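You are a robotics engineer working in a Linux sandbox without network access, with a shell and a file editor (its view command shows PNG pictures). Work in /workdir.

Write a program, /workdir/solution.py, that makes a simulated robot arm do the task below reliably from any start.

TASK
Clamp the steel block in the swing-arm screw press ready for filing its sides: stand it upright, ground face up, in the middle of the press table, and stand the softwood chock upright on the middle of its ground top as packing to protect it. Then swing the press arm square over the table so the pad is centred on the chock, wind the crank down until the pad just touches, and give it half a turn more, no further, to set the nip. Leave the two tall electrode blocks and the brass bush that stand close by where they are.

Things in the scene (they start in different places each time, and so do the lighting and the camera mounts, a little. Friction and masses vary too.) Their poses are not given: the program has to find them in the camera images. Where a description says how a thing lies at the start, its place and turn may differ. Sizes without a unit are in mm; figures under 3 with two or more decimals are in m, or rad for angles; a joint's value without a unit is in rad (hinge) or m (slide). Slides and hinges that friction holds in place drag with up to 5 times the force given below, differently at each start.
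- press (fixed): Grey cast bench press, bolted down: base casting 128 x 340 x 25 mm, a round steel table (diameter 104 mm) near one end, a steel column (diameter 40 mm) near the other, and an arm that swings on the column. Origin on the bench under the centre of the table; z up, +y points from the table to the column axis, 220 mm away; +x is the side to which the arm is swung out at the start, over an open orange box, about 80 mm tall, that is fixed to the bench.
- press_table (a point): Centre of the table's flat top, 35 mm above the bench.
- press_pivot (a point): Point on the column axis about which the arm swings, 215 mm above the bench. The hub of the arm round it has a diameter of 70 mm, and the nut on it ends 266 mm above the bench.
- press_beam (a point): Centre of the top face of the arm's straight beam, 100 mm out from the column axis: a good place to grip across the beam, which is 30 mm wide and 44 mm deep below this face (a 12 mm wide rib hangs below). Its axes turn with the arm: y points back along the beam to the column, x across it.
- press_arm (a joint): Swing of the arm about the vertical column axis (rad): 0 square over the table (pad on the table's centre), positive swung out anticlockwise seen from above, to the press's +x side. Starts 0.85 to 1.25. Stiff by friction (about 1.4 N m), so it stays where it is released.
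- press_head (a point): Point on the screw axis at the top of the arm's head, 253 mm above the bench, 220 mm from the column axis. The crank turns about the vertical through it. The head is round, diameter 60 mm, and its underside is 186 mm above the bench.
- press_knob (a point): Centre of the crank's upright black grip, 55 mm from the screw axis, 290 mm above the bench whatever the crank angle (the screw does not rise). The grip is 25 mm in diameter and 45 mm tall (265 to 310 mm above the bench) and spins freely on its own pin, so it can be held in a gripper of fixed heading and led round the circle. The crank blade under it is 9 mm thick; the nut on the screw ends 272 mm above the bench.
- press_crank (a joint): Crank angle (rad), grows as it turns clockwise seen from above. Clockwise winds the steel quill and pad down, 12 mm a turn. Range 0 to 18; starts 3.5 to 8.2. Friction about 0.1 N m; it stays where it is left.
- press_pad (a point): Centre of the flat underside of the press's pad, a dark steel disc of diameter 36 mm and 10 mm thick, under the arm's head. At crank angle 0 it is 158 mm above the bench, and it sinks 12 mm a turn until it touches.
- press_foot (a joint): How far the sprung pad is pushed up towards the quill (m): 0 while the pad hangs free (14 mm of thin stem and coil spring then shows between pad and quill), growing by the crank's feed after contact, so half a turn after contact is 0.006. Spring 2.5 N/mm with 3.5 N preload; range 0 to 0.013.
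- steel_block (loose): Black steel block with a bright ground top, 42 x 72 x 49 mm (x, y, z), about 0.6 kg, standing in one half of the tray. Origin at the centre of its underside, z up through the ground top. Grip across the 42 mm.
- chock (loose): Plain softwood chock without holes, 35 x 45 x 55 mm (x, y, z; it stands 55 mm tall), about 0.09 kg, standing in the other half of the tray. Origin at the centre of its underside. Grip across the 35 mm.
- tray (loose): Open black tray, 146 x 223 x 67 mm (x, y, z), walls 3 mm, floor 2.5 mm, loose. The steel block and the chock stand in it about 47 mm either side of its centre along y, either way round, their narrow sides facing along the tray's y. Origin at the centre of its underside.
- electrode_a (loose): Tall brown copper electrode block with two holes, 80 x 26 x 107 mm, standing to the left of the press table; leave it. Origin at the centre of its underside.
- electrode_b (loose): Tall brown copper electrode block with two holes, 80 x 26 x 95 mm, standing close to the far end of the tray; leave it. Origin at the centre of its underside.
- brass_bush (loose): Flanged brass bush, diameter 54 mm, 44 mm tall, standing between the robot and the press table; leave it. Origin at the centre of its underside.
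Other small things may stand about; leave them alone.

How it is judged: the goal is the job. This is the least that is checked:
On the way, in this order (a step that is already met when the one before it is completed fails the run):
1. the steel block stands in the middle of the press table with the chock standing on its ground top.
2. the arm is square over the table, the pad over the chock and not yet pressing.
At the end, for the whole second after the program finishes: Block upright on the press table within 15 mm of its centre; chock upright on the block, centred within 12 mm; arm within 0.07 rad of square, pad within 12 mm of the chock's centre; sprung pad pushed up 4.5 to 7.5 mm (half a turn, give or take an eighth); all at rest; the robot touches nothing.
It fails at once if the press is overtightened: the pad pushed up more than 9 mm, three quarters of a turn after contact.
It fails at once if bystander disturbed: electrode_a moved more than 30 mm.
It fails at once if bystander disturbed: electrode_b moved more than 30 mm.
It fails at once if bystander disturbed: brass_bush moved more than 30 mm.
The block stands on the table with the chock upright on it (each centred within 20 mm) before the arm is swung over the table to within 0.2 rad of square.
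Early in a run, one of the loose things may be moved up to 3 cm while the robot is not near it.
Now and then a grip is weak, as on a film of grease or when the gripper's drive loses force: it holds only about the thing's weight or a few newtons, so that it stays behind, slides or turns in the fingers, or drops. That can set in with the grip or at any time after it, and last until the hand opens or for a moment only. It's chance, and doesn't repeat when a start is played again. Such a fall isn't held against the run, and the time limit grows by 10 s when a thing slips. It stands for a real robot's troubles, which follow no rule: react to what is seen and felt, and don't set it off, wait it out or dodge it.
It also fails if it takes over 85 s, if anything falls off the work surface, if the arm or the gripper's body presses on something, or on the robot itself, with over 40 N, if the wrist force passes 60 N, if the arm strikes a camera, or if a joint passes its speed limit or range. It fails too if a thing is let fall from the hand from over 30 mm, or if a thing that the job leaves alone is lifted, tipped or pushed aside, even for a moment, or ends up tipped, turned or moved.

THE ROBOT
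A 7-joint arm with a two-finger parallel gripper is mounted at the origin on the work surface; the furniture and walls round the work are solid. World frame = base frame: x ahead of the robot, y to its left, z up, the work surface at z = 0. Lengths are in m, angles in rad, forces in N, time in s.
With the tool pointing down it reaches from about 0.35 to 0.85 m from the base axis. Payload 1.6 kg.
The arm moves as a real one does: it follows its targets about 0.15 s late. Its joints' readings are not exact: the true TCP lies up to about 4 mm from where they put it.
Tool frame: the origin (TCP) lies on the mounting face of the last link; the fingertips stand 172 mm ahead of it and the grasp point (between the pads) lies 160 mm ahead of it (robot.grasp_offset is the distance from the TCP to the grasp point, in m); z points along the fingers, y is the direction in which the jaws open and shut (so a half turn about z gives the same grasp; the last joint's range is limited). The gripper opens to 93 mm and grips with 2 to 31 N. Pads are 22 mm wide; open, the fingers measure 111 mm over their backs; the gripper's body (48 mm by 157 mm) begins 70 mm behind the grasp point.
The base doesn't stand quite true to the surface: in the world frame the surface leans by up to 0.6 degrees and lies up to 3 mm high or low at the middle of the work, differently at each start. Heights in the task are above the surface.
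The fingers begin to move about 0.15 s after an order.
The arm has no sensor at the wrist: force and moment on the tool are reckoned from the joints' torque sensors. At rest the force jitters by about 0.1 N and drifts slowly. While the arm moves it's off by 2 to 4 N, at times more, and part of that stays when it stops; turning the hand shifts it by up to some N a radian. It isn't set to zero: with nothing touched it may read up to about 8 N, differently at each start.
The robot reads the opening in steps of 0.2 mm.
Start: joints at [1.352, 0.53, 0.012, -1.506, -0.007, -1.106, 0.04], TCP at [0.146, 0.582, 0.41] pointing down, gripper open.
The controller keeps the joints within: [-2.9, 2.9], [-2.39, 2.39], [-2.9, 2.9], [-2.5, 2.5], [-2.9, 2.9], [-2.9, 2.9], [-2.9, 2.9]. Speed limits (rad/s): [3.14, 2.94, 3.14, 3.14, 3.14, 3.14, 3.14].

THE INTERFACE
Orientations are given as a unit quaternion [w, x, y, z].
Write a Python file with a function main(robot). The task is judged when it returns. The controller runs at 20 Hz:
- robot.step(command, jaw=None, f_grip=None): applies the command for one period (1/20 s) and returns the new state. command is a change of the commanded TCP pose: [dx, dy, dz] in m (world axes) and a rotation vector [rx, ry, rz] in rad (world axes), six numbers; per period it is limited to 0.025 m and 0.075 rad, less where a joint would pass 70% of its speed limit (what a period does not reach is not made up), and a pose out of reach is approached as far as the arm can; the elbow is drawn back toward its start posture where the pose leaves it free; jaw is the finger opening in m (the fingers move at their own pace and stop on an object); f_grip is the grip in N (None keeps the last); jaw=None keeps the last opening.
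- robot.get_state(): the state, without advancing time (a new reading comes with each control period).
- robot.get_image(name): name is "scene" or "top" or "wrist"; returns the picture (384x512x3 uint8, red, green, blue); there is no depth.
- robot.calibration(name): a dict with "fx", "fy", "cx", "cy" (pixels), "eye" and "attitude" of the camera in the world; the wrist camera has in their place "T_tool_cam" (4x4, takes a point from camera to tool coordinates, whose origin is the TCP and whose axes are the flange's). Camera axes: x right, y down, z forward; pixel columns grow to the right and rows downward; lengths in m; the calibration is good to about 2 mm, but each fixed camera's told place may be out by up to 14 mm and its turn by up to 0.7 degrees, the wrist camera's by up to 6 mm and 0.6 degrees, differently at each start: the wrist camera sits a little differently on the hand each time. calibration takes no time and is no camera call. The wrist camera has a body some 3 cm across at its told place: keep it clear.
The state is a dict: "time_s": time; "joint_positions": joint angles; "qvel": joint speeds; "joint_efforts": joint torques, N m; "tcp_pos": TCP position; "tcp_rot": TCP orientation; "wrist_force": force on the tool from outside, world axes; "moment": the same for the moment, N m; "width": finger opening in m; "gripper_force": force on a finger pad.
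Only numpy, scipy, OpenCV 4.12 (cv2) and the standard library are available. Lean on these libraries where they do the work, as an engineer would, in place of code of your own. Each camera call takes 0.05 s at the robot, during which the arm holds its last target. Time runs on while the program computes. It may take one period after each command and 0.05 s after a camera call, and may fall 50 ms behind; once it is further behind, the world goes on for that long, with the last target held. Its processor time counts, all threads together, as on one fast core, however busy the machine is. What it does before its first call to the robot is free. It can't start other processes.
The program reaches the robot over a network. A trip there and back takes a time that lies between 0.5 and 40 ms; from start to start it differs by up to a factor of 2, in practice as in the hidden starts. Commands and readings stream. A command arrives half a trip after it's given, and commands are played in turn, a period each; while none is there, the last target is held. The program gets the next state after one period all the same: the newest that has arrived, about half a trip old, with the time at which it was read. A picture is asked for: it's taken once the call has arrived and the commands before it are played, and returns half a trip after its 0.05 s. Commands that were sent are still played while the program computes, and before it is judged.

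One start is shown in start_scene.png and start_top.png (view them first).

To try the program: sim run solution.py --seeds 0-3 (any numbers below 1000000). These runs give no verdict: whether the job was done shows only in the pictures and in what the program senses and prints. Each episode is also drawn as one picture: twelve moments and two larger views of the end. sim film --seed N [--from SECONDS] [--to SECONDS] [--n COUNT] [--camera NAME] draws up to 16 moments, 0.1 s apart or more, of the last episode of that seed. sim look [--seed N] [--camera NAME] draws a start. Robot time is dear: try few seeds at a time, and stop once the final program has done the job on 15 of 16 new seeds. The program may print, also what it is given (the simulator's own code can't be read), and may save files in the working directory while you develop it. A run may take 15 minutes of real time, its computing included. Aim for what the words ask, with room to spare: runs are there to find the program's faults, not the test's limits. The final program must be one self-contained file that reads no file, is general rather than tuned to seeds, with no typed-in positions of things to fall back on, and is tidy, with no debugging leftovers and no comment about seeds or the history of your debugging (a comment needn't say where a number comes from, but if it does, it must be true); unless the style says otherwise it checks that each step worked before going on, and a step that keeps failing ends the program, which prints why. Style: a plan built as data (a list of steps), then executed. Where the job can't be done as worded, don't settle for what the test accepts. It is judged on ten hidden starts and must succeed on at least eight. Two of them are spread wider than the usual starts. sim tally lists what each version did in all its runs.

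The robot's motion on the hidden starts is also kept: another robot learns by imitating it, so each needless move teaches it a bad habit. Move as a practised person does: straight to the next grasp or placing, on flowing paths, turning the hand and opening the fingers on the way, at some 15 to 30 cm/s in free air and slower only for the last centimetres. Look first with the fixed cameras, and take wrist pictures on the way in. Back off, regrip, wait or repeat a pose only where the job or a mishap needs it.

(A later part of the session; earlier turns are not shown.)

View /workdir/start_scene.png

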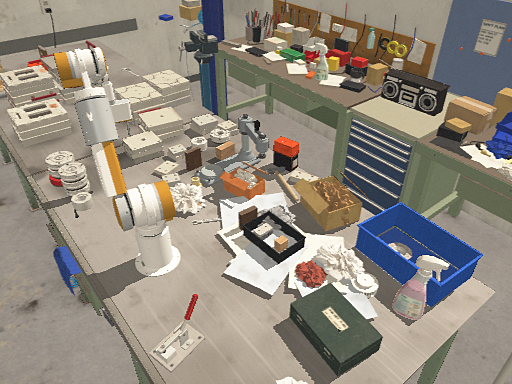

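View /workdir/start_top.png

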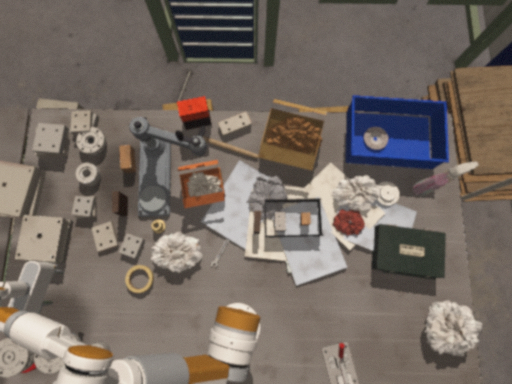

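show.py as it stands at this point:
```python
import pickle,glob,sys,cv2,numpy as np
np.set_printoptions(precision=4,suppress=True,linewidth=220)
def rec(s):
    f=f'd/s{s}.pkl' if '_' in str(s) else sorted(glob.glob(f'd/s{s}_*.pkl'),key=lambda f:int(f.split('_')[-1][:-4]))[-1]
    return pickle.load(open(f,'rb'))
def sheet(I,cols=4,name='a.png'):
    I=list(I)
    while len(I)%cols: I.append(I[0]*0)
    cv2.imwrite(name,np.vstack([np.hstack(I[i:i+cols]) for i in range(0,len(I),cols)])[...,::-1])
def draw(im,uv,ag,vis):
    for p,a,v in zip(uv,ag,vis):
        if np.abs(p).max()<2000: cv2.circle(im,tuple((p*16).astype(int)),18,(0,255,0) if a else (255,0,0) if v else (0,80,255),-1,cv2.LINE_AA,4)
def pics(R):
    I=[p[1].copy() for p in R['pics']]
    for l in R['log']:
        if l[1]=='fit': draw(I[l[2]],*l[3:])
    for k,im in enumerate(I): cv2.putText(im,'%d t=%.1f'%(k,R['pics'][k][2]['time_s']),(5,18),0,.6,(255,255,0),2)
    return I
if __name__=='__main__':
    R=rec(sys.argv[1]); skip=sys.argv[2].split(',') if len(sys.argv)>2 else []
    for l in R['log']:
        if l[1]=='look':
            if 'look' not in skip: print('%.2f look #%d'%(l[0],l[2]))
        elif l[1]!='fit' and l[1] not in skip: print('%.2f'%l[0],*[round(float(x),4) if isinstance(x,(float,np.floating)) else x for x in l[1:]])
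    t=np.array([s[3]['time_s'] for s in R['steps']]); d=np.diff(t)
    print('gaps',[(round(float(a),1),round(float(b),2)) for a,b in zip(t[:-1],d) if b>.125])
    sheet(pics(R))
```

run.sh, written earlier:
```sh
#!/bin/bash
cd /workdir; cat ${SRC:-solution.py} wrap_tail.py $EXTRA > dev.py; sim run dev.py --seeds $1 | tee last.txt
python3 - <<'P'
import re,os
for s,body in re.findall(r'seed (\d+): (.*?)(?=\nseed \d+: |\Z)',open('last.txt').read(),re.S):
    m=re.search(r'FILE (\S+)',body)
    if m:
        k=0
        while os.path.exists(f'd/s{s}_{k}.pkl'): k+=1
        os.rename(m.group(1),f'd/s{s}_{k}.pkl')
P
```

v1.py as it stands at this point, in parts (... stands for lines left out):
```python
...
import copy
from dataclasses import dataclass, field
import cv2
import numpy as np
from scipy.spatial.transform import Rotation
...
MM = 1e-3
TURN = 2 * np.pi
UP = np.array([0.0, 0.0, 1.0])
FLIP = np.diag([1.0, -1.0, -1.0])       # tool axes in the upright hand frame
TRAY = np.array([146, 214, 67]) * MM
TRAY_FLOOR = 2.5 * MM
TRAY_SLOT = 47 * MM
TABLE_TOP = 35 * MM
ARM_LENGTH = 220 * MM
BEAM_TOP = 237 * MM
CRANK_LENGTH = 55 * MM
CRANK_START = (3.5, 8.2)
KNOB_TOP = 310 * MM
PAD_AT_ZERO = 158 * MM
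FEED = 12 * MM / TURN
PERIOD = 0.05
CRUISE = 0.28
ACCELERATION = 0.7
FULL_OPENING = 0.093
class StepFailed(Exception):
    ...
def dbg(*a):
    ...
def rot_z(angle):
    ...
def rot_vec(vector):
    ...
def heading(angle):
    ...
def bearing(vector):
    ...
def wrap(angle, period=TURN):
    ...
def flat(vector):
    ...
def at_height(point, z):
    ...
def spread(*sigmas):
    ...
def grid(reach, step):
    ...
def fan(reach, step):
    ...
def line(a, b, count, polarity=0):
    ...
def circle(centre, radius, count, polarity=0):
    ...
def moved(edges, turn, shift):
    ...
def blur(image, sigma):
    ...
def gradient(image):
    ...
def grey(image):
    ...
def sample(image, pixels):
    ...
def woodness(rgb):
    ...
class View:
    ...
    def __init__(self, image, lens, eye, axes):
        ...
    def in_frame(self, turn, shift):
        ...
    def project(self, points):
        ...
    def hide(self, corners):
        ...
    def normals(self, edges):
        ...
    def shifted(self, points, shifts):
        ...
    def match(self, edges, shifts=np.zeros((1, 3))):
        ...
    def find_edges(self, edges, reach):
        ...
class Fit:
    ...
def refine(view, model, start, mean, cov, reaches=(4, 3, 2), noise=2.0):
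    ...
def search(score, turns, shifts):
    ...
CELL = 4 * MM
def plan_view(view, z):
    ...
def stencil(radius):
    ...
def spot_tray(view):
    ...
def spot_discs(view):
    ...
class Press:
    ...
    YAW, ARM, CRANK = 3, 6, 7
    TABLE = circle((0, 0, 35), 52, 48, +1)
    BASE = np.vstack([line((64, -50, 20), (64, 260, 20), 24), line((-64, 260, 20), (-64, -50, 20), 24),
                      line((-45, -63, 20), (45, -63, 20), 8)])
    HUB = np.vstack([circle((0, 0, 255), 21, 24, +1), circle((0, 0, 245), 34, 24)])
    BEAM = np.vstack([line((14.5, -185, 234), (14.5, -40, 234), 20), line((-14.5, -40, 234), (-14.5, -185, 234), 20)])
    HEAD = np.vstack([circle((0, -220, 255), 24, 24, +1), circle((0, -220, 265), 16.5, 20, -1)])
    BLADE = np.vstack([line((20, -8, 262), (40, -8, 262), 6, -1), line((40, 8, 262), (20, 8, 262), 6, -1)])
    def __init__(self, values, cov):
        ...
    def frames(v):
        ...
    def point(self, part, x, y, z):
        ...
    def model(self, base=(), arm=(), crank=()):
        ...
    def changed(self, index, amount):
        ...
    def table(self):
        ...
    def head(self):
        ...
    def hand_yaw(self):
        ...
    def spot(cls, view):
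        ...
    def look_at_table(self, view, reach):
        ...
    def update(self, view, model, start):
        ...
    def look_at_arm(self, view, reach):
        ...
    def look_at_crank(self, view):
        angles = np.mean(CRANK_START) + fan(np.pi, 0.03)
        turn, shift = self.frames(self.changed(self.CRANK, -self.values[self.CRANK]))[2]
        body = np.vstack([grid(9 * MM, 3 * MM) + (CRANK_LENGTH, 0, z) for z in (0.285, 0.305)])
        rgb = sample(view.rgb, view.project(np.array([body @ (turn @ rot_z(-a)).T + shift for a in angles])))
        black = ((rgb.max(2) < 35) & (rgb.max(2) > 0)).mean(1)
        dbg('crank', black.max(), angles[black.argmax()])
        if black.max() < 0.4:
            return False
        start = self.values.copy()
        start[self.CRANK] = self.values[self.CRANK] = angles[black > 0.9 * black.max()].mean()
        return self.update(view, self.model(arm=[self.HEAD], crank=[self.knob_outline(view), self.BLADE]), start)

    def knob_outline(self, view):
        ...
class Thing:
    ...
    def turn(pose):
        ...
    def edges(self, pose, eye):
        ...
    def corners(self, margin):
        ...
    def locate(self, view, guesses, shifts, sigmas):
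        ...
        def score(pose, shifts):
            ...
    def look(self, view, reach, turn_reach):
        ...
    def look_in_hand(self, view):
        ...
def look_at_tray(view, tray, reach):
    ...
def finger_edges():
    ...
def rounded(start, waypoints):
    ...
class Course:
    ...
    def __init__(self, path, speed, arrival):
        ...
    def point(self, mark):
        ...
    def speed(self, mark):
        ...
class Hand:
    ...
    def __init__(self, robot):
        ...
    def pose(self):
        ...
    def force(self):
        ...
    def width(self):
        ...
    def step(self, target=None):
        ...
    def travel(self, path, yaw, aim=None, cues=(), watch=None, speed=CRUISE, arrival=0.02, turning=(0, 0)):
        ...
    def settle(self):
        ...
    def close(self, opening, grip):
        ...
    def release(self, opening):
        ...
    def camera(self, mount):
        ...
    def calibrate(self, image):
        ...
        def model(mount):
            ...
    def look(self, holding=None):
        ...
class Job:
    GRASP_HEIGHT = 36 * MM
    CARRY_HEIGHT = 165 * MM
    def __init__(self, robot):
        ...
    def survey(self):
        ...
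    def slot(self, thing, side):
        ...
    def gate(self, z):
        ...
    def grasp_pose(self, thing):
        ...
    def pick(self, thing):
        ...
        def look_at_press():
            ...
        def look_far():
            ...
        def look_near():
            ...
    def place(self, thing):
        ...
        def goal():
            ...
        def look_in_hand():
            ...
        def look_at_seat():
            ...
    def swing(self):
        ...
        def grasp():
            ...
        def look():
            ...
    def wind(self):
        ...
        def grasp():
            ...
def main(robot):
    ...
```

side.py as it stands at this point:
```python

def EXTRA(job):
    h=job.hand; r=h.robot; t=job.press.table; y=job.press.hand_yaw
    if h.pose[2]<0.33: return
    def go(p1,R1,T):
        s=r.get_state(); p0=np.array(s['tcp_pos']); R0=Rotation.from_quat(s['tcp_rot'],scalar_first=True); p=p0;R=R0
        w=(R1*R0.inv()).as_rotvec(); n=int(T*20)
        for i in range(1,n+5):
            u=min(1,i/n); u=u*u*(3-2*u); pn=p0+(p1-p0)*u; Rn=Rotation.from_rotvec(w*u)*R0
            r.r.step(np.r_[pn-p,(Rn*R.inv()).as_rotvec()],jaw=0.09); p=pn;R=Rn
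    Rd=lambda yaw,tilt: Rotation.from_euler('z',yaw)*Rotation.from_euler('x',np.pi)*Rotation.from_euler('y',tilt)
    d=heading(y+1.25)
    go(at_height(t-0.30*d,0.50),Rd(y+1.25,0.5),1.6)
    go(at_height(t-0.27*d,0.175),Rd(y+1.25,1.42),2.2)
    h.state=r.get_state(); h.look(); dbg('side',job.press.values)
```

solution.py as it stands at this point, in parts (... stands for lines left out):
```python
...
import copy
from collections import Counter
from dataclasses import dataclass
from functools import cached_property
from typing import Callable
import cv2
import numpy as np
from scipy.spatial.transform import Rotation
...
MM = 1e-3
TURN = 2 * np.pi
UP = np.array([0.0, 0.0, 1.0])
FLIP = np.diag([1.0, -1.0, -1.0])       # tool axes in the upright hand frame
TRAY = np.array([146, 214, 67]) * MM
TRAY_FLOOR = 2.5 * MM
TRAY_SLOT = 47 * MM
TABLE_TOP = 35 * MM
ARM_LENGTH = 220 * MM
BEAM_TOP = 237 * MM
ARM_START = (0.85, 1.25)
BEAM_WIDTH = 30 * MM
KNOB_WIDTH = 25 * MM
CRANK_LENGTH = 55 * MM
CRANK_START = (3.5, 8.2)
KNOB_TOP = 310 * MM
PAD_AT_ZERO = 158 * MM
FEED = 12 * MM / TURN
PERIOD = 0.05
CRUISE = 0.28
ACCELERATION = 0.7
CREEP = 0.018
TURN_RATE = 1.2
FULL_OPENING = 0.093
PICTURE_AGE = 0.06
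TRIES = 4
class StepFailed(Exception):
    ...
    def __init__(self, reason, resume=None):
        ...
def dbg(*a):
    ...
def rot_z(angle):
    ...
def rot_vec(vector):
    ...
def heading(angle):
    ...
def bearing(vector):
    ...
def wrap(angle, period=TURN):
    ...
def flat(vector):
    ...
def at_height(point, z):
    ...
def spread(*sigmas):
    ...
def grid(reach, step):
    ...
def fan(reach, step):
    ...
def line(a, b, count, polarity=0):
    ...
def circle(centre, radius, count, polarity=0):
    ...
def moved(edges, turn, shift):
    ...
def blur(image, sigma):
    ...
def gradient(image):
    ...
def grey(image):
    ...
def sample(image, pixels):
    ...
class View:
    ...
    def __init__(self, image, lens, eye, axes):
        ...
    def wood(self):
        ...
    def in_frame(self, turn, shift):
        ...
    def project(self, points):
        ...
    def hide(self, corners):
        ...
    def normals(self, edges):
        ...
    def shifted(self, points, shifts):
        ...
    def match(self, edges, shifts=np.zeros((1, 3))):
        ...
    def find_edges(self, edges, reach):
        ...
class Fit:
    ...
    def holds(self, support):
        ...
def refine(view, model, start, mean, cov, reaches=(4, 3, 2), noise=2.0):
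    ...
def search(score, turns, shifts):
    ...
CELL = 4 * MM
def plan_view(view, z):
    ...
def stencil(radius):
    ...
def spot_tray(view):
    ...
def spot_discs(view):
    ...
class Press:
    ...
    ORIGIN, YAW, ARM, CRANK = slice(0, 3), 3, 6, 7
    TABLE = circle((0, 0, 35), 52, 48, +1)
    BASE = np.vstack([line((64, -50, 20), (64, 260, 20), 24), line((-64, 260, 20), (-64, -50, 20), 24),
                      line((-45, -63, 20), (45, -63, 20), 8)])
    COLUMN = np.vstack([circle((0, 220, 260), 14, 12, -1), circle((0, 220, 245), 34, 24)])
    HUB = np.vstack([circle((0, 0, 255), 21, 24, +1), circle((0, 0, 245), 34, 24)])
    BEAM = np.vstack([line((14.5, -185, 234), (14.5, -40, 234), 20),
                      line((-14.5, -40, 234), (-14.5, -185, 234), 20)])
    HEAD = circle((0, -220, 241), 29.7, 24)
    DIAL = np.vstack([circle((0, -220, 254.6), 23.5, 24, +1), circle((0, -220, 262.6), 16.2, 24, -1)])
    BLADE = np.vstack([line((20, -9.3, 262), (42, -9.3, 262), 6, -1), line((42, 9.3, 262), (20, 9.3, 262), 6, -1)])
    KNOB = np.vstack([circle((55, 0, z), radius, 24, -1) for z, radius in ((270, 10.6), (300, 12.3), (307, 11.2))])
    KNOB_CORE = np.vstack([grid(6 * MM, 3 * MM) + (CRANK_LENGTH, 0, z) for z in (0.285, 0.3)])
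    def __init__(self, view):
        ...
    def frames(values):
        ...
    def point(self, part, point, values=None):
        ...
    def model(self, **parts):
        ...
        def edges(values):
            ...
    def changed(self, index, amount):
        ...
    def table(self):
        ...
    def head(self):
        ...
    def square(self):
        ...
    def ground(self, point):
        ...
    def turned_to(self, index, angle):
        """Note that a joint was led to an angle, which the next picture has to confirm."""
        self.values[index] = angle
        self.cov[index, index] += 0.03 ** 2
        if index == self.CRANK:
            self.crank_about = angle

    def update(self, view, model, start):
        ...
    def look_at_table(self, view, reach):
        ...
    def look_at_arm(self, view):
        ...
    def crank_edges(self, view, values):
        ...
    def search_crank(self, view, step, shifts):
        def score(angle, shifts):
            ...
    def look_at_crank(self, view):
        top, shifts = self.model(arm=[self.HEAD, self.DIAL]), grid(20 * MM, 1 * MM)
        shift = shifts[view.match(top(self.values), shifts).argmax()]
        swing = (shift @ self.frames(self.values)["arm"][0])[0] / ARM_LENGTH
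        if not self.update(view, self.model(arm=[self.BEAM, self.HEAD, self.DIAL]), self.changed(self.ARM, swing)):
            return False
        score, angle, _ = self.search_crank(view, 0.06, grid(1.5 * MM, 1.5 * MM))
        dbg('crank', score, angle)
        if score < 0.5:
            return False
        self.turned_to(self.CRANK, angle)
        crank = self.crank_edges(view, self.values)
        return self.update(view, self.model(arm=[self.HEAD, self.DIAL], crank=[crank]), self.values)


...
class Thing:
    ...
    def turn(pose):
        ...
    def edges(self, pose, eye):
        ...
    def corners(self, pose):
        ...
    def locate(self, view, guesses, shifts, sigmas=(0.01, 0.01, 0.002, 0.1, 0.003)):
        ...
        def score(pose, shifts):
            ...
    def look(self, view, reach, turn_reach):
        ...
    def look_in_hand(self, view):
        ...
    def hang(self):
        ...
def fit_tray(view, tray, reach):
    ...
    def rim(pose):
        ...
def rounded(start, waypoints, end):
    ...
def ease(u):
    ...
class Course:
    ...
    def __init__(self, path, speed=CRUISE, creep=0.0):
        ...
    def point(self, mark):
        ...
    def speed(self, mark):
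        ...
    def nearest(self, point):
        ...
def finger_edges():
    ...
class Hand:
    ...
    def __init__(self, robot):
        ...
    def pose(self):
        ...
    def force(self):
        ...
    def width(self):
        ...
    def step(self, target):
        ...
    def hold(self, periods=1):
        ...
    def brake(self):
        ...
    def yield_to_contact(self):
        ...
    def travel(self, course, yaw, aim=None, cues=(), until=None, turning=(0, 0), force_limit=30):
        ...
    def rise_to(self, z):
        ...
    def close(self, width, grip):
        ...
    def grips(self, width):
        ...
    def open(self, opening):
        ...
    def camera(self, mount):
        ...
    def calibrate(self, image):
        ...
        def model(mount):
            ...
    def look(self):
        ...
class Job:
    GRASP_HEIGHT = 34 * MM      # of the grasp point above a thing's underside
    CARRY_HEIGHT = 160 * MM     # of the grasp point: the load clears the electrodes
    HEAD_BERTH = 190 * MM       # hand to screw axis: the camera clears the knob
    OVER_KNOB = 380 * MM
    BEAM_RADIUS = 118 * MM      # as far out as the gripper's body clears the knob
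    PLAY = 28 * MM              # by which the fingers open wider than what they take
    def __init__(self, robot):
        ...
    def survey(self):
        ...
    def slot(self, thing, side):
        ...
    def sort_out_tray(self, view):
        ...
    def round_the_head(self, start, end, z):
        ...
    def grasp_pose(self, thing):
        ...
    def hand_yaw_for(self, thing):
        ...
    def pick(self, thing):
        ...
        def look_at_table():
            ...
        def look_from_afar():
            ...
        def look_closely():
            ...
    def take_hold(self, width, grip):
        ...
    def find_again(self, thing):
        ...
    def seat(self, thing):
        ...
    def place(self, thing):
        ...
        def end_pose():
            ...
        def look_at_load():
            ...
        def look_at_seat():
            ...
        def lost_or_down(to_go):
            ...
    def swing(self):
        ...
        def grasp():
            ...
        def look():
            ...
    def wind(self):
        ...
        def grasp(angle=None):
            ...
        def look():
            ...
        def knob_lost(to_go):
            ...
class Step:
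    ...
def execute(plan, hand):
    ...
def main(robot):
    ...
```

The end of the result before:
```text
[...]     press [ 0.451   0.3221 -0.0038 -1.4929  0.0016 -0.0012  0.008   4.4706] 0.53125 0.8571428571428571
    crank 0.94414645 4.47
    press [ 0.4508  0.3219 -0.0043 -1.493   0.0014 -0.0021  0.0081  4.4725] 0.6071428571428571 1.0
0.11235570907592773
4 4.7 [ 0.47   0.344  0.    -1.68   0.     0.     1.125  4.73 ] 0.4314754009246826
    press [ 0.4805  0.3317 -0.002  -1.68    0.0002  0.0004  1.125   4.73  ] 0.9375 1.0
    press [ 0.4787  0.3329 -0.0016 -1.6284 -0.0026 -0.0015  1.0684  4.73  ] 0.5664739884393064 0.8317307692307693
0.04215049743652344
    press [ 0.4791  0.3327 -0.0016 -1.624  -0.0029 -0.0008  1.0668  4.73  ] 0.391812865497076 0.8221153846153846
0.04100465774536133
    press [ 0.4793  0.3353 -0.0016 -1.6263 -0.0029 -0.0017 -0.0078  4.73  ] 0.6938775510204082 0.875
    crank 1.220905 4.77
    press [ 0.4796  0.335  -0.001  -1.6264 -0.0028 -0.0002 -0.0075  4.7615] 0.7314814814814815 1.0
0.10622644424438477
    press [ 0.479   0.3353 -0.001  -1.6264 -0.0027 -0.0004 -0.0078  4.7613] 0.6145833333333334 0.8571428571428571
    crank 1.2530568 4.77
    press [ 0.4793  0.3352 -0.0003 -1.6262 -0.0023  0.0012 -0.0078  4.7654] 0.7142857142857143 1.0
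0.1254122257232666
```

```bash
cd /workdir; python3 - <<'E'
s=open('solution.py').read()
s=s.replace("""        self.turned_to(self.CRANK, angle)
        crank =""","""        self.values[self.CRANK] = angle
        self.cov[self.CRANK, self.CRANK] += 0.05 ** 2
        crank =""").replace("""        if index == self.CRANK:
            self.crank_about = angle
""","")
open('solution.py','w').write(s)
E
sed -i 's/if h.pose\[2\]<0.33: return/h.rise_to(0.35)/' side.py
./run.sh 5-10; for s in 5 6 7 8 9 10; do echo == $s; python3 show.py $s swing,wind,look,mount,step,close; done
```

```text
seed 5: ran (34.17 s, 0.62 s of it while the program computed)
  peaks (forces smoothed over 0.04 s; joint_speed as a share of its limit): {'wrist_N': 13.46, 'joint_speed': 0.46}
  printed:
    Done: the block is clamped.
    FILE d/r_18997265.pkl end 32.8
seed 6: ran (32.7 s, 0.68 s of it while the program computed)
  peaks (forces smoothed over 0.04 s; joint_speed as a share of its limit): {'wrist_N': 16.27, 'joint_speed': 0.44}
  printed:
    Done: the block is clamped.
    FILE d/r_18989908.pkl end 31.3
seed 7: ran (31.56 s, 0.38 s of it while the program computed)
  peaks (forces smoothed over 0.04 s; joint_speed as a share of its limit): {'wrist_N': 15.01, 'joint_speed': 0.45}
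  printed:
    Done: the block is clamped.
    FILE d/r_18988648.pkl end 30.1
seed 8: ran (32.68 s, 0.4 s of it while the program computed)
  peaks (forces smoothed over 0.04 s; joint_speed as a share of its limit): {'wrist_N': 17.01, 'joint_speed': 0.46}
  printed:
    Done: the block is clamped.
    FILE d/r_19025347.pkl end 31.3
seed 9: ran (33.42 s, 0.34 s of it while the program computed)
  peaks (forces smoothed over 0.04 s; joint_speed as a share of its limit): {'wrist_N': 21.27, 'joint_speed': 0.45}
  printed:
    Done: the block is clamped.
    FILE d/r_19127061.pkl end 32.0
seed 10: ran (32.79 s, 0.39 s of it while the program computed)
  peaks (forces smoothed over 0.04 s; joint_speed as a share of its limit): {'wrist_N': 17.94, 'joint_speed': 0.46}
  printed:
    Done: the block is clamped.
    FILE d/r_19100401.pkl end 31.4
seed 5 drawn, picture: /workdir/pics/film_34_5.png
seed 6 drawn, picture: /workdir/pics/film_34_6.png
seed 7 drawn, picture: /workdir/pics/film_34_7.png
seed 8 drawn, picture: /workdir/pics/film_34_8.png
seed 9 drawn, picture: /workdir/pics/film_34_9.png
seed 10 drawn, picture: /workdir/pics/film_34_10.png
6 run
== 5
0.47 wood {1: np.float32(0.0), -1: np.float32(0.284659)}
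0.47 survey [ 0.49   0.352  0.    -1.575  0.     0.     1.02   4.41 ] [ 0.514  -0.332   0.      0.1745] -1
1.99 press [ 0.4896  0.3496 -0.0016 -1.575   0.0001  0.0001  1.02    4.41  ] 1.0 1.0
4.36 tray 0.5434 [ 0.5164 -0.338  -0.0016  0.179 ] [ 0.0028 -0.0036 -0.0016  0.0045] 0.8864 0.6875
4.36 wood {1: np.float32(0.0), -1: np.float32(0.38116634)}
4.41 thing block 0.7178 [ 0.51   -0.2945  0.0496  3.2872 -0.0002] [ 0.0015 -0.003   0.    ] 0.8846 1.0
4.83 thing block 0.622 [ 0.5108 -0.2945  0.0491  3.2895 -0.0001] [0. 0. 0.] 0.8028 1.0
6.38 thing block 0.4095 [-0.0002 -0.0003  0.0118 -3.1418 -0.0107] [-0.001  0.    -0.006] 0.9091 0.4648
9.19 thing block 0.4088 [ 0.0001 -0.0004  0.0126 -3.1424 -0.0146] [0. 0. 0.] 0.8788 0.4648
9.19 press [ 0.487   0.352   0.0004 -1.575   0.0004  0.0004  1.02    4.41  ] 1.0 0.5625
10.14 touch True [0.0004 0.0002 0.0004 0.0001]
10.56 thing block 0.5048 [ 0.4879  0.3527  0.0839 -3.1539 -0.0006] [0.0015 0.     0.    ] 0.8085 0.662
13.82 tray 0.6467 [ 0.517  -0.3376 -0.0036  0.1787] [ 0.0005  0.0003 -0.002  -0.0003] 0.8929 0.875
13.88 thing chock 1.3069 [ 0.5366 -0.385   0.0535  0.2321  0.0002] [ 0.0105 -0.0015  0.    ] 0.9091 1.0
14.29 thing chock 1.3144 [ 0.5369 -0.385   0.0544  0.2446  0.0004] [0. 0. 0.] 0.8136 1.0
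15.90 thing chock 0.8246 [-0.0005 -0.0001  0.0139 -0.0004  0.0097] [-0.001  0.    -0.008] 1.0 0.3559
18.87 thing chock 0.8268 [-0.0003 -0.0003  0.0146 -0.0009  0.0104] [0. 0. 0.] 1.0 0.3559
18.87 thing block 0.7817 [ 0.488   0.3521  0.0835 -3.1535 -0.0006] [0. 0. 0.] 0.8841 0.9452
19.97 touch True [ 0.0001  0.0006 -0.0017  0.0008]
20.38 thing chock 1.1102 [ 0.4898  0.3526  0.1397 -0.0144  0.0004] [0.0015 0.     0.    ] 0.6136 0.7458
21.80 press [ 0.4869  0.3523  0.0004 -1.5978  0.0027  0.0035  1.0306  4.41  ] 0.7031 0.6154
22.26 press [ 0.4867  0.3537  0.0024 -1.5969  0.0028  0.0058  1.0296  4.41  ] 0.76 0.4808
26.52 press [ 0.4881  0.3534  0.0019 -1.5975  0.0025  0.0065  0.009   4.41  ] 0.6234 0.6875
26.52 crank 1.0434 4.47
26.57 press [ 0.4882  0.3534  0.001  -1.5979  0.0022  0.007   0.0095  4.4558] 0.7089 0.7054
26.93 press [ 0.4871  0.3533  0.001  -1.5986  0.0021  0.0069  0.009   4.455 ] 0.7182 0.9821
26.93 crank 1.1754 4.47
26.98 press [ 0.4871  0.3534  0.001  -1.5985  0.0022  0.0069  0.0089  4.4539] 0.7321 1.0
32.75 press [ 0.487   0.3528 -0.0004 -1.5987  0.002   0.0072  0.0093 13.0896] 0.7209 0.7679
32.75 crank 1.3734 13.09
32.75 press [ 0.487   0.3529 -0.0007 -1.5984  0.0025  0.007   0.009  13.082 ] 0.8304 1.0
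gaps [(4.2, 0.22), (13.8, 0.17), (26.5, 0.16), (26.9, 0.17)]
== 6
0.51 wood {1: np.float32(0.0), -1: np.float32(0.21270625)}
0.51 survey [ 0.494  0.332  0.    -1.4    0.     0.     1.185  6.89 ] [ 0.462  -0.24    0.     -0.3491] -1
2.18 press [ 0.493   0.3279 -0.0015 -1.4    -0.0001  0.0002  1.185   6.89  ] 0.9792 1.0
4.07 tray 0.7617 [ 0.4578 -0.2336  0.002  -0.3956] [-0.0032  0.0106  0.002  -0.0466] 0.9038 0.8125
4.07 wood {1: np.float32(0.0), -1: np.float32(0.35608387)}
4.07 thing block 0.6556 [ 0.4855 -0.1962  0.0538  2.7417 -0.    ] [ 0.0105 -0.006   0.    ] 0.8082 1.0
4.53 thing block 0.7138 [ 0.4866 -0.1981  0.0545  2.7358 -0.0003] [ 0.     -0.0015  0.    ] 0.8028 1.0
6.08 thing block 0.5084 [ 0.0007 -0.0001  0.0123  3.1411 -0.0226] [ 0.     0.    -0.004] 0.9167 0.507
8.34 thing block 0.4994 [ 0.0005 -0.0001  0.0115  3.141  -0.0239] [-0.001  0.    -0.002] 0.8421 0.5352
8.34 press [ 0.4914  0.3288  0.0003 -1.4     0.0003  0.0005  1.185   6.89  ] 1.0 0.6042
9.39 touch True [ 0.0005  0.0002 -0.0011  0.0001]
9.81 thing block 0.6143 [ 0.493   0.3292  0.0842  3.3023 -0.0005] [0.0015 0.     0.    ] 0.537 0.7606
12.53 tray 0.7549 [ 0.4582 -0.2351  0.0018 -0.3977] [ 0.0004 -0.0015 -0.0003 -0.0021] 0.8814 0.9219
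12.53 thing chock 1.3932 [ 0.4502 -0.281   0.0595 -0.3226  0.0002] [ 0.0105 -0.003   0.    ] 0.8182 1.0
12.94 thing chock 1.314 [ 0.4512 -0.2815  0.0607 -0.332   0.0003] [0. 0. 0.] 0.8475 1.0
14.55 thing chock 0.8363 [-0.0013  0.      0.0145  0.      0.0128] [-0.002  0.    -0.008] 1.0 0.3559
16.96 thing chock 0.8224 [-0.0014  0.      0.0144 -0.0001  0.019 ] [-0.001  0.    -0.002] 1.0 0.3559
16.96 thing block 0.7699 [ 0.4923  0.327   0.0838  3.3132 -0.0009] [ 0.    -0.003  0.   ] 0.8056 0.9231
18.11 touch True [ 0.0004  0.0002 -0.0029  0.0002]
18.52 thing chock 1.0739 [0.4949 0.3272 0.1387 0.1886 0.0001] [0.003 0.    0.   ] 0.6809 0.7966
20.12 press [ 0.4926  0.3281 -0.0002 -1.4037  0.0006  0.0008  1.1474  6.89  ] 0.6231 0.625
20.59 press [ 0.4941  0.3283  0.0009 -1.4025  0.0013  0.0039  1.1485  6.89  ] 0.5046 0.524
25.31 press [ 0.4942  0.3296  0.0006 -1.4013  0.0014  0.0038  0.0226  6.89  ] 0.7723 0.9018
25.31 crank 1.2324 6.03
25.36 press [ 0.4941  0.3293  0.0005 -1.4013  0.0015  0.0045  0.0228  5.9981] 0.7679 1.0
25.93 press [ 0.4937  0.3293  0.0001 -1.4012  0.0016  0.0046  0.0227  5.9982] 0.5287 0.7768
25.93 crank 1.1242 5.97
25.98 press [ 0.4935  0.3293  0.0003 -1.4012  0.0021  0.0051  0.0224  6.0035] 0.6667 0.9107
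31.23 press [ 0.4933  0.3293 -0.0004 -1.401   0.0026  0.0053  0.022  13.0906] 0.6477 0.7857
31.23 crank 1.2441 13.03
31.28 press [ 0.4932  0.3294 -0.0008 -1.4011  0.0026  0.0054  0.022  13.0427] 0.8214 1.0
gaps [(2.1, 0.17), (3.9, 0.18), (25.2, 0.17), (25.9, 0.17)]
== 7
0.33 wood {1: np.float32(0.2721399), -1: np.float32(0.0)}
0.33 survey [ 0.482  0.364  0.    -1.61   0.     0.     0.945  6.81 ] [ 0.454  -0.228   0.     -1.0472] 1
1.79 press [ 0.479   0.357   0.0002 -1.61   -0.0001 -0.0001  0.945   6.81  ] 0.9583 1.0
3.95 tray 0.9257 [ 0.447  -0.2251  0.0002 -1.0265] [-0.004   0.0099  0.0002  0.0207] 0.9844 1.0
3.95 wood {1: np.float32(0.3132734), -1: np.float32(0.0)}
4.01 thing block 0.6629 [ 0.4025 -0.2429  0.0513  2.0827  0.    ] [-0.003  0.006 -0.   ] 0.9 1.0
4.47 thing block 0.7824 [ 0.4042 -0.2452  0.0519  2.0892 -0.0001] [ 0.0015 -0.0015  0.    ] 0.9014 1.0
6.03 thing block 0.4941 [ 0.0002  0.0001  0.0112 -3.1419 -0.0207] [ 0.     0.    -0.004] 0.8611 0.507
8.65 thing block 0.4748 [ 0.0004 -0.      0.0117 -3.1422 -0.0204] [0. 0. 0.] 0.9444 0.507
8.65 press [ 0.4816  0.3578  0.0002 -1.61   -0.0001  0.0001  0.945   6.81  ] 0.4333 0.625
9.60 touch True [ 0.0005 -0.      0.0012  0.0002]
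10.02 thing block 0.5991 [ 0.4826  0.3579  0.0851 -3.1774 -0.0006] [0.0015 0.     0.    ] 0.9057 0.7465
12.63 tray 0.5694 [ 0.4477 -0.228  -0.0004 -1.0265] [ 0.0007 -0.0029 -0.0006 -0.0001] 0.8043 0.7188
12.63 thing chock 1.3541 [ 0.4904 -0.2087  0.0572 -1.0283 -0.    ] [ 0.003  -0.0045  0.    ] 0.9583 1.0
13.10 thing chock 1.1619 [ 0.4915 -0.2089  0.0578 -1.017   0.0001] [0. 0. 0.] 0.8305 1.0
14.67 thing chock 0.7823 [-0.001   0.0001  0.0146 -0.0001  0.0153] [-0.002  0.    -0.008] 1.0 0.339
17.02 thing chock 0.7383 [-0.0007  0.0001  0.0156 -0.0002  0.0165] [0. 0. 0.] 0.95 0.339
17.02 thing block 0.7351 [ 0.4808  0.3555  0.0844 -3.186  -0.0006] [-0.0015 -0.003  -0.    ] 0.9118 0.9315
18.07 touch True [ 0.0003 -0.0001 -0.0011 -0.    ]
18.48 thing chock 1.009 [ 0.4827  0.3552  0.1416 -0.0341  0.0004] [0.0015 0.     0.    ] 0.6667 0.7627
19.89 press [ 0.476   0.357   0.0013 -1.613   0.0006  0.      0.9284  6.81  ] 0.5859 0.6154
20.35 press [ 0.4767  0.3559  0.0035 -1.609   0.0007  0.0033  0.927   6.81  ] 0.6481 0.5192
24.76 press [ 0.4786  0.3559  0.0028 -1.6098 -0.0001  0.0043  0.0087  6.81  ] 0.4951 0.9196
24.81 crank 1.3506 6.75
24.81 press [ 0.479   0.356   0.0022 -1.6102 -0.0005  0.0045  0.0091  6.7348] 0.6667 0.9911
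25.18 press [ 0.4769  0.3557  0.0017 -1.6097 -0.0006  0.0038  0.01    6.7347] 0.5543 0.8214
25.18 crank 1.3659 6.75
25.18 press [ 0.4767  0.3557  0.0016 -1.6097 -0.0006  0.0038  0.0102  6.7351] 0.6786 1.0
30.09 press [ 0.4768  0.3558  0.0012 -1.6096 -0.0006  0.0039  0.0101 13.0902] 0.4767 0.7679
30.14 crank 1.3466 13.09
30.14 press [ 0.4768  0.3558  0.0015 -1.6093  0.0001  0.0039  0.0098 13.0749] 0.6607 1.0
gaps [(3.9, 0.17), (24.7, 0.16)]
== 8
0.37 wood {1: np.float32(0.0006036682), -1: np.float32(0.32016623)}
0.37 survey [ 0.466  0.328  0.    -1.47   0.     0.     1.065  8.01 ] [ 0.43   -0.344   0.      1.3963] -1
1.88 press [ 0.4643  0.3296 -0.0023 -1.47   -0.      0.0003  1.065   8.01  ] 1.0 1.0
4.18 tray 0.8398 [ 0.4313 -0.3345  0.0005  1.4075] [0.003  0.0079 0.0005 0.0113] 0.7414 0.9062
4.23 wood {1: np.float32(0.0008678526), -1: np.float32(0.3487175)}
4.23 thing block 0.7109 [ 0.3866 -0.3213  0.0524  1.3394  0.    ] [0.0015 0.0045 0.    ] 0.831 1.0
4.69 thing block 0.7942 [ 0.3869 -0.3225  0.053   1.3426  0.0003] [ 0.     -0.0015  0.    ] 0.7746 1.0
6.25 thing block 0.4647 [-0.0002 -0.0001  0.0126 -0.0001  0.0103] [-0.001  0.    -0.004] 0.9167 0.507
9.01 thing block 0.4708 [-0.0004 -0.      0.0122  0.0001  0.0091] [0. 0. 0.] 0.8889 0.507
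9.01 press [ 0.4613  0.3304 -0.0011 -1.47    0.0001  0.0004  1.065   8.01  ] 1.0 0.5833
10.06 touch True [ 0.0006  0.0003 -0.001   0.0001]
10.47 thing block 0.4879 [0.4634 0.3312 0.0829 0.0967 0.0003] [0.0015 0.     0.    ] 0.8077 0.7324
13.44 tray 0.5737 [ 0.4338 -0.3369  0.0011  1.4083] [ 0.0024 -0.0023  0.0006  0.0008] 0.4783 0.7188
13.44 thing chock 1.2313 [ 0.4761 -0.3559  0.0588  1.4466 -0.0001] [-0.0045 -0.0105 -0.    ] 0.8305 1.0
13.91 thing chock 1.2505 [ 0.4766 -0.3552  0.0587  1.4355 -0.0002] [0. 0. 0.] 0.9153 1.0
15.47 thing chock 0.8233 [-0.0021 -0.      0.0147 -0.      0.0075] [-0.003  0.    -0.008] 1.0 0.339
18.19 thing chock 0.7837 [-0.0022 -0.0001  0.0146  0.      0.0067] [-0.001  0.    -0.002] 1.0 0.339
18.19 thing block 0.7328 [0.4636 0.3306 0.0826 0.0983 0.0004] [0. 0. 0.] 0.6849 0.9359
19.34 touch True [ 0.0003  0.0002 -0.0034  0.    ]
19.76 thing chock 0.9736 [0.4668 0.3315 0.1388 0.0959 0.    ] [0.003  0.0015 0.    ] 0.8 0.7627
21.23 press [ 0.4629  0.3293 -0.0009 -1.483   0.0007  0.0028  1.054   8.01  ] 0.7181 0.7163
21.69 press [ 0.4628  0.3306 -0.0024 -1.486  -0.      0.0042  1.0538  8.01  ] 0.7391 0.5529
26.35 press [ 0.4637  0.3312 -0.0029 -1.486  -0.0007  0.0046  0.0262  8.01  ] 0.7245 0.875
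26.35 crank 1.4332 7.95
26.35 press [ 0.4634  0.331  -0.0035 -1.4866 -0.0014  0.0048  0.027   7.9531] 0.7321 1.0
26.76 press [ 0.4625  0.3313 -0.0036 -1.4858 -0.0013  0.0045  0.0277  7.9541] 0.8452 0.75
26.76 crank 1.4358 7.95
26.81 press [ 0.4626  0.3312 -0.0031 -1.486  -0.0017  0.0042  0.028   7.9538] 0.8214 1.0
31.27 press [ 0.4624  0.3311 -0.0031 -1.4864 -0.0014  0.0042  0.0274 13.0894] 0.7273 0.7857
31.27 crank 1.3978 13.09
31.27 press [ 0.4622  0.3313 -0.0039 -1.4869 -0.0026  0.0047  0.028  13.0632] 0.8036 1.0
gaps [(4.1, 0.16), (26.3, 0.16), (26.7, 0.16)]
== 9
0.30 wood {1: np.float32(0.0), -1: np.float32(0.27674323)}
0.30 survey [ 0.478  0.348  0.    -1.435  0.     0.     1.11   4.57 ] [ 0.398  -0.3     0.      0.7854] -1
1.82 press [ 0.4631  0.337  -0.0037 -1.435   0.0001  0.0003  1.11    4.57  ] 1.0 1.0
3.93 tray 0.7127 [ 0.3865 -0.3086  0.0001  0.8168] [0.0033 0.0024 0.0001 0.0314] 0.6207 0.9062
3.93 wood {1: np.float32(0.0), -1: np.float32(0.27656686)}
3.99 thing block 0.7408 [ 0.3621 -0.2697  0.0518  3.8921 -0.0001] [0.009 0.006 0.   ] 0.8718 1.0
4.41 thing block 0.7594 [ 0.3622 -0.2694  0.0513  3.8848 -0.0003] [0. 0. 0.] 0.8592 1.0
6.03 thing block 0.4325 [-0.0011  0.0002  0.0127  3.1421 -0.009 ] [-0.002  0.    -0.004] 0.8485 0.4648
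8.64 thing block 0.4352 [-0.0013 -0.      0.0123  3.1421 -0.0089] [0. 0. 0.] 0.9091 0.4648
8.64 press [ 0.4607  0.3388 -0.0028 -1.435   0.0001  0.0002  1.11    4.57  ] 0.8889 0.5625
9.79 touch True [ 0.0003 -0.     -0.003  -0.0001]
10.21 thing block 0.4721 [ 0.4619  0.3391  0.0789  3.2814 -0.0006] [0.0015 0.     0.    ] 0.8125 0.6761
13.22 tray 0.593 [ 0.3872 -0.3084  0.0002  0.8259] [0.0008 0.0001 0.0001 0.0091] 0.54 0.7812
13.22 thing chock 1.3163 [ 0.4285 -0.3328  0.0577  0.843   0.    ] [0.006  0.0075 0.    ] 0.8333 1.0
13.64 thing chock 1.302 [ 0.4285 -0.3325  0.0572  0.8466  0.0001] [0. 0. 0.] 0.7627 1.0
15.25 thing chock 0.8061 [-0.0016  0.0001  0.0177 -0.0001  0.0078] [-0.002  0.    -0.004] 1.0 0.322
17.86 thing chock 0.7872 [-0.0018  0.      0.0174 -0.0001  0.0082] [-0.001  0.    -0.002] 1.0 0.339
17.86 thing block 0.7656 [ 0.4625  0.3376  0.0791  3.2764 -0.0008] [ 0.     -0.0015  0.    ] 0.8077 1.0
18.96 touch True [ 0.0004 -0.0001 -0.001   0.0001]
19.37 thing chock 1.1034 [0.4642 0.3381 0.1345 0.1347 0.0004] [0.0015 0.     0.    ] 0.7045 0.7458
20.88 press [ 0.4604  0.3402 -0.0025 -1.4418  0.0008  0.0026  1.1691  4.57  ] 0.6329 0.7596
21.33 press [ 0.4607  0.3407 -0.0019 -1.4413 -0.0001  0.0055  1.1685  4.57  ] 0.6316 0.5481
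25.79 press [ 0.4621  0.34   -0.0026 -1.4423 -0.0006  0.0061  0.019   4.57  ] 0.5577 0.9286
25.79 crank 1.1488 4.41
25.79 press [ 0.4624  0.3402 -0.0031 -1.4434 -0.002   0.0073  0.0201  4.4121] 0.6132 0.9464
26.10 press [ 0.4614  0.3395 -0.0029 -1.4446 -0.0023  0.0071  0.0195  4.4111] 0.5536 1.0
26.10 crank 1.0765 4.41
26.15 press [ 0.4615  0.3397 -0.0022 -1.4452 -0.0033  0.0083  0.0201  4.412 ] 0.5893 1.0
31.96 press [ 0.4611  0.3395 -0.0035 -1.4453 -0.0036  0.0083  0.0205 13.0899] 0.6136 0.7857
32.01 crank 1.0799 13.03
32.01 press [ 0.461   0.3394 -0.0042 -1.4462 -0.0051  0.0079  0.0213 13.0705] 0.7946 1.0
gaps [(3.9, 0.17), (26.0, 0.16)]
== 10
0.33 wood {1: np.float32(0.0), -1: np.float32(0.28739768)}
0.33 survey [ 0.49   0.336  0.    -1.645  0.     0.     1.11   4.73 ] [ 0.462  -0.28    0.      0.7854] -1
1.89 press [ 0.4869  0.3241 -0.0021 -1.645   0.0002  0.0002  1.11    4.73  ] 1.0 1.0
3.95 tray 0.7808 [ 0.4574 -0.2929  0.0001  0.7491] [-0.0016 -0.001   0.0001 -0.0363] 0.7586 0.9062
3.95 wood {1: np.float32(0.0), -1: np.float32(0.410404)}
4.03 thing block 0.7386 [ 0.4242 -0.2565  0.0515  0.7365  0.    ] [-0.0015  0.0015 -0.    ] 0.7436 1.0
4.49 thing block 0.7028 [ 0.4248 -0.2582  0.0524  0.722   0.0002] [ 0.     -0.0015  0.    ] 0.7183 1.0
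6.06 thing block 0.4406 [-0.0002  0.0001  0.0131  0.0007  0.0144] [-0.001  0.    -0.004] 0.8611 0.507
8.57 thing block 0.4536 [-0.0003  0.0001  0.0131  0.001   0.0127] [0. 0. 0.] 0.9412 0.4789
8.57 press [ 0.4858  0.324  -0.0008 -1.645   0.0007  0.0005  1.11    4.73  ] 0.9643 0.5833
9.52 touch True [0.0006 0.0002 0.0013 0.0001]
9.93 thing block 0.4838 [ 0.4874  0.3247  0.0837 -0.072   0.0006] [0.0015 0.     0.    ] 0.8077 0.7324
12.83 tray 0.6033 [ 0.4573 -0.2927 -0.0007  0.7488] [-0.      0.0002 -0.0008 -0.0004] 0.6731 0.8125
12.83 thing chock 1.3314 [ 0.4914 -0.3231  0.0569  0.8031  0.    ] [0.0015 0.0045 0.    ] 0.8125 0.9697
13.30 thing chock 1.1984 [ 0.4926 -0.3252  0.0575  0.8156 -0.    ] [ 0.    -0.003  0.   ] 0.8305 1.0
14.86 thing chock 0.7739 [-0.0013  0.0002  0.0136  0.0002  0.0207] [-0.002  0.    -0.008] 0.95 0.339
17.47 thing chock 0.7777 [-0.0012  0.0001  0.0139  0.0002  0.0225] [0. 0. 0.] 0.95 0.339
17.47 thing block 0.7424 [ 0.4863  0.3225  0.0834 -0.0752  0.001 ] [-0.0015 -0.003  -0.    ] 0.8904 0.9359
18.52 touch True [ 0.0005  0.0002 -0.0009  0.0003]
18.93 thing chock 0.9641 [ 0.4894  0.3227  0.1403 -0.0671  0.0001] [0.003 0.    0.   ] 0.8298 0.7966
20.44 press [ 0.4857  0.3243  0.0008 -1.6312  0.0006  0.0069  1.0978  4.73  ] 0.6474 0.75
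20.90 press [ 0.4848  0.3247  0.002  -1.6306  0.0016  0.0106  1.098   4.73  ] 0.7328 0.5577
25.26 press [ 0.4862  0.3249  0.0011 -1.6309  0.001   0.0112  0.0204  4.73  ] 0.5591 0.8304
25.26 crank 0.9884 4.71
25.26 press [ 0.4874  0.3248  0.0002 -1.6314  0.0006  0.012   0.021   4.727 ] 0.6022 0.8304
25.62 press [ 0.4862  0.3248  0.0009 -1.6317  0.0005  0.0119  0.0208  4.7267] 0.6161 1.0
25.67 crank 1.1702 4.71
25.67 press [ 0.4864  0.3248  0.0012 -1.6318  0.0007  0.0126  0.0207  4.724 ] 0.625 1.0
31.33 press [ 0.486   0.3244  0.0003 -1.632   0.0007  0.0129  0.0209 13.0897] 0.5341 0.7857
31.38 crank 1.3983 13.09
31.38 press [ 0.4858  0.3246 -0.0004 -1.6321  0.0002  0.0132  0.0211 13.0789] 0.6429 1.0
gaps [(3.9, 0.18), (25.6, 0.16)]
```

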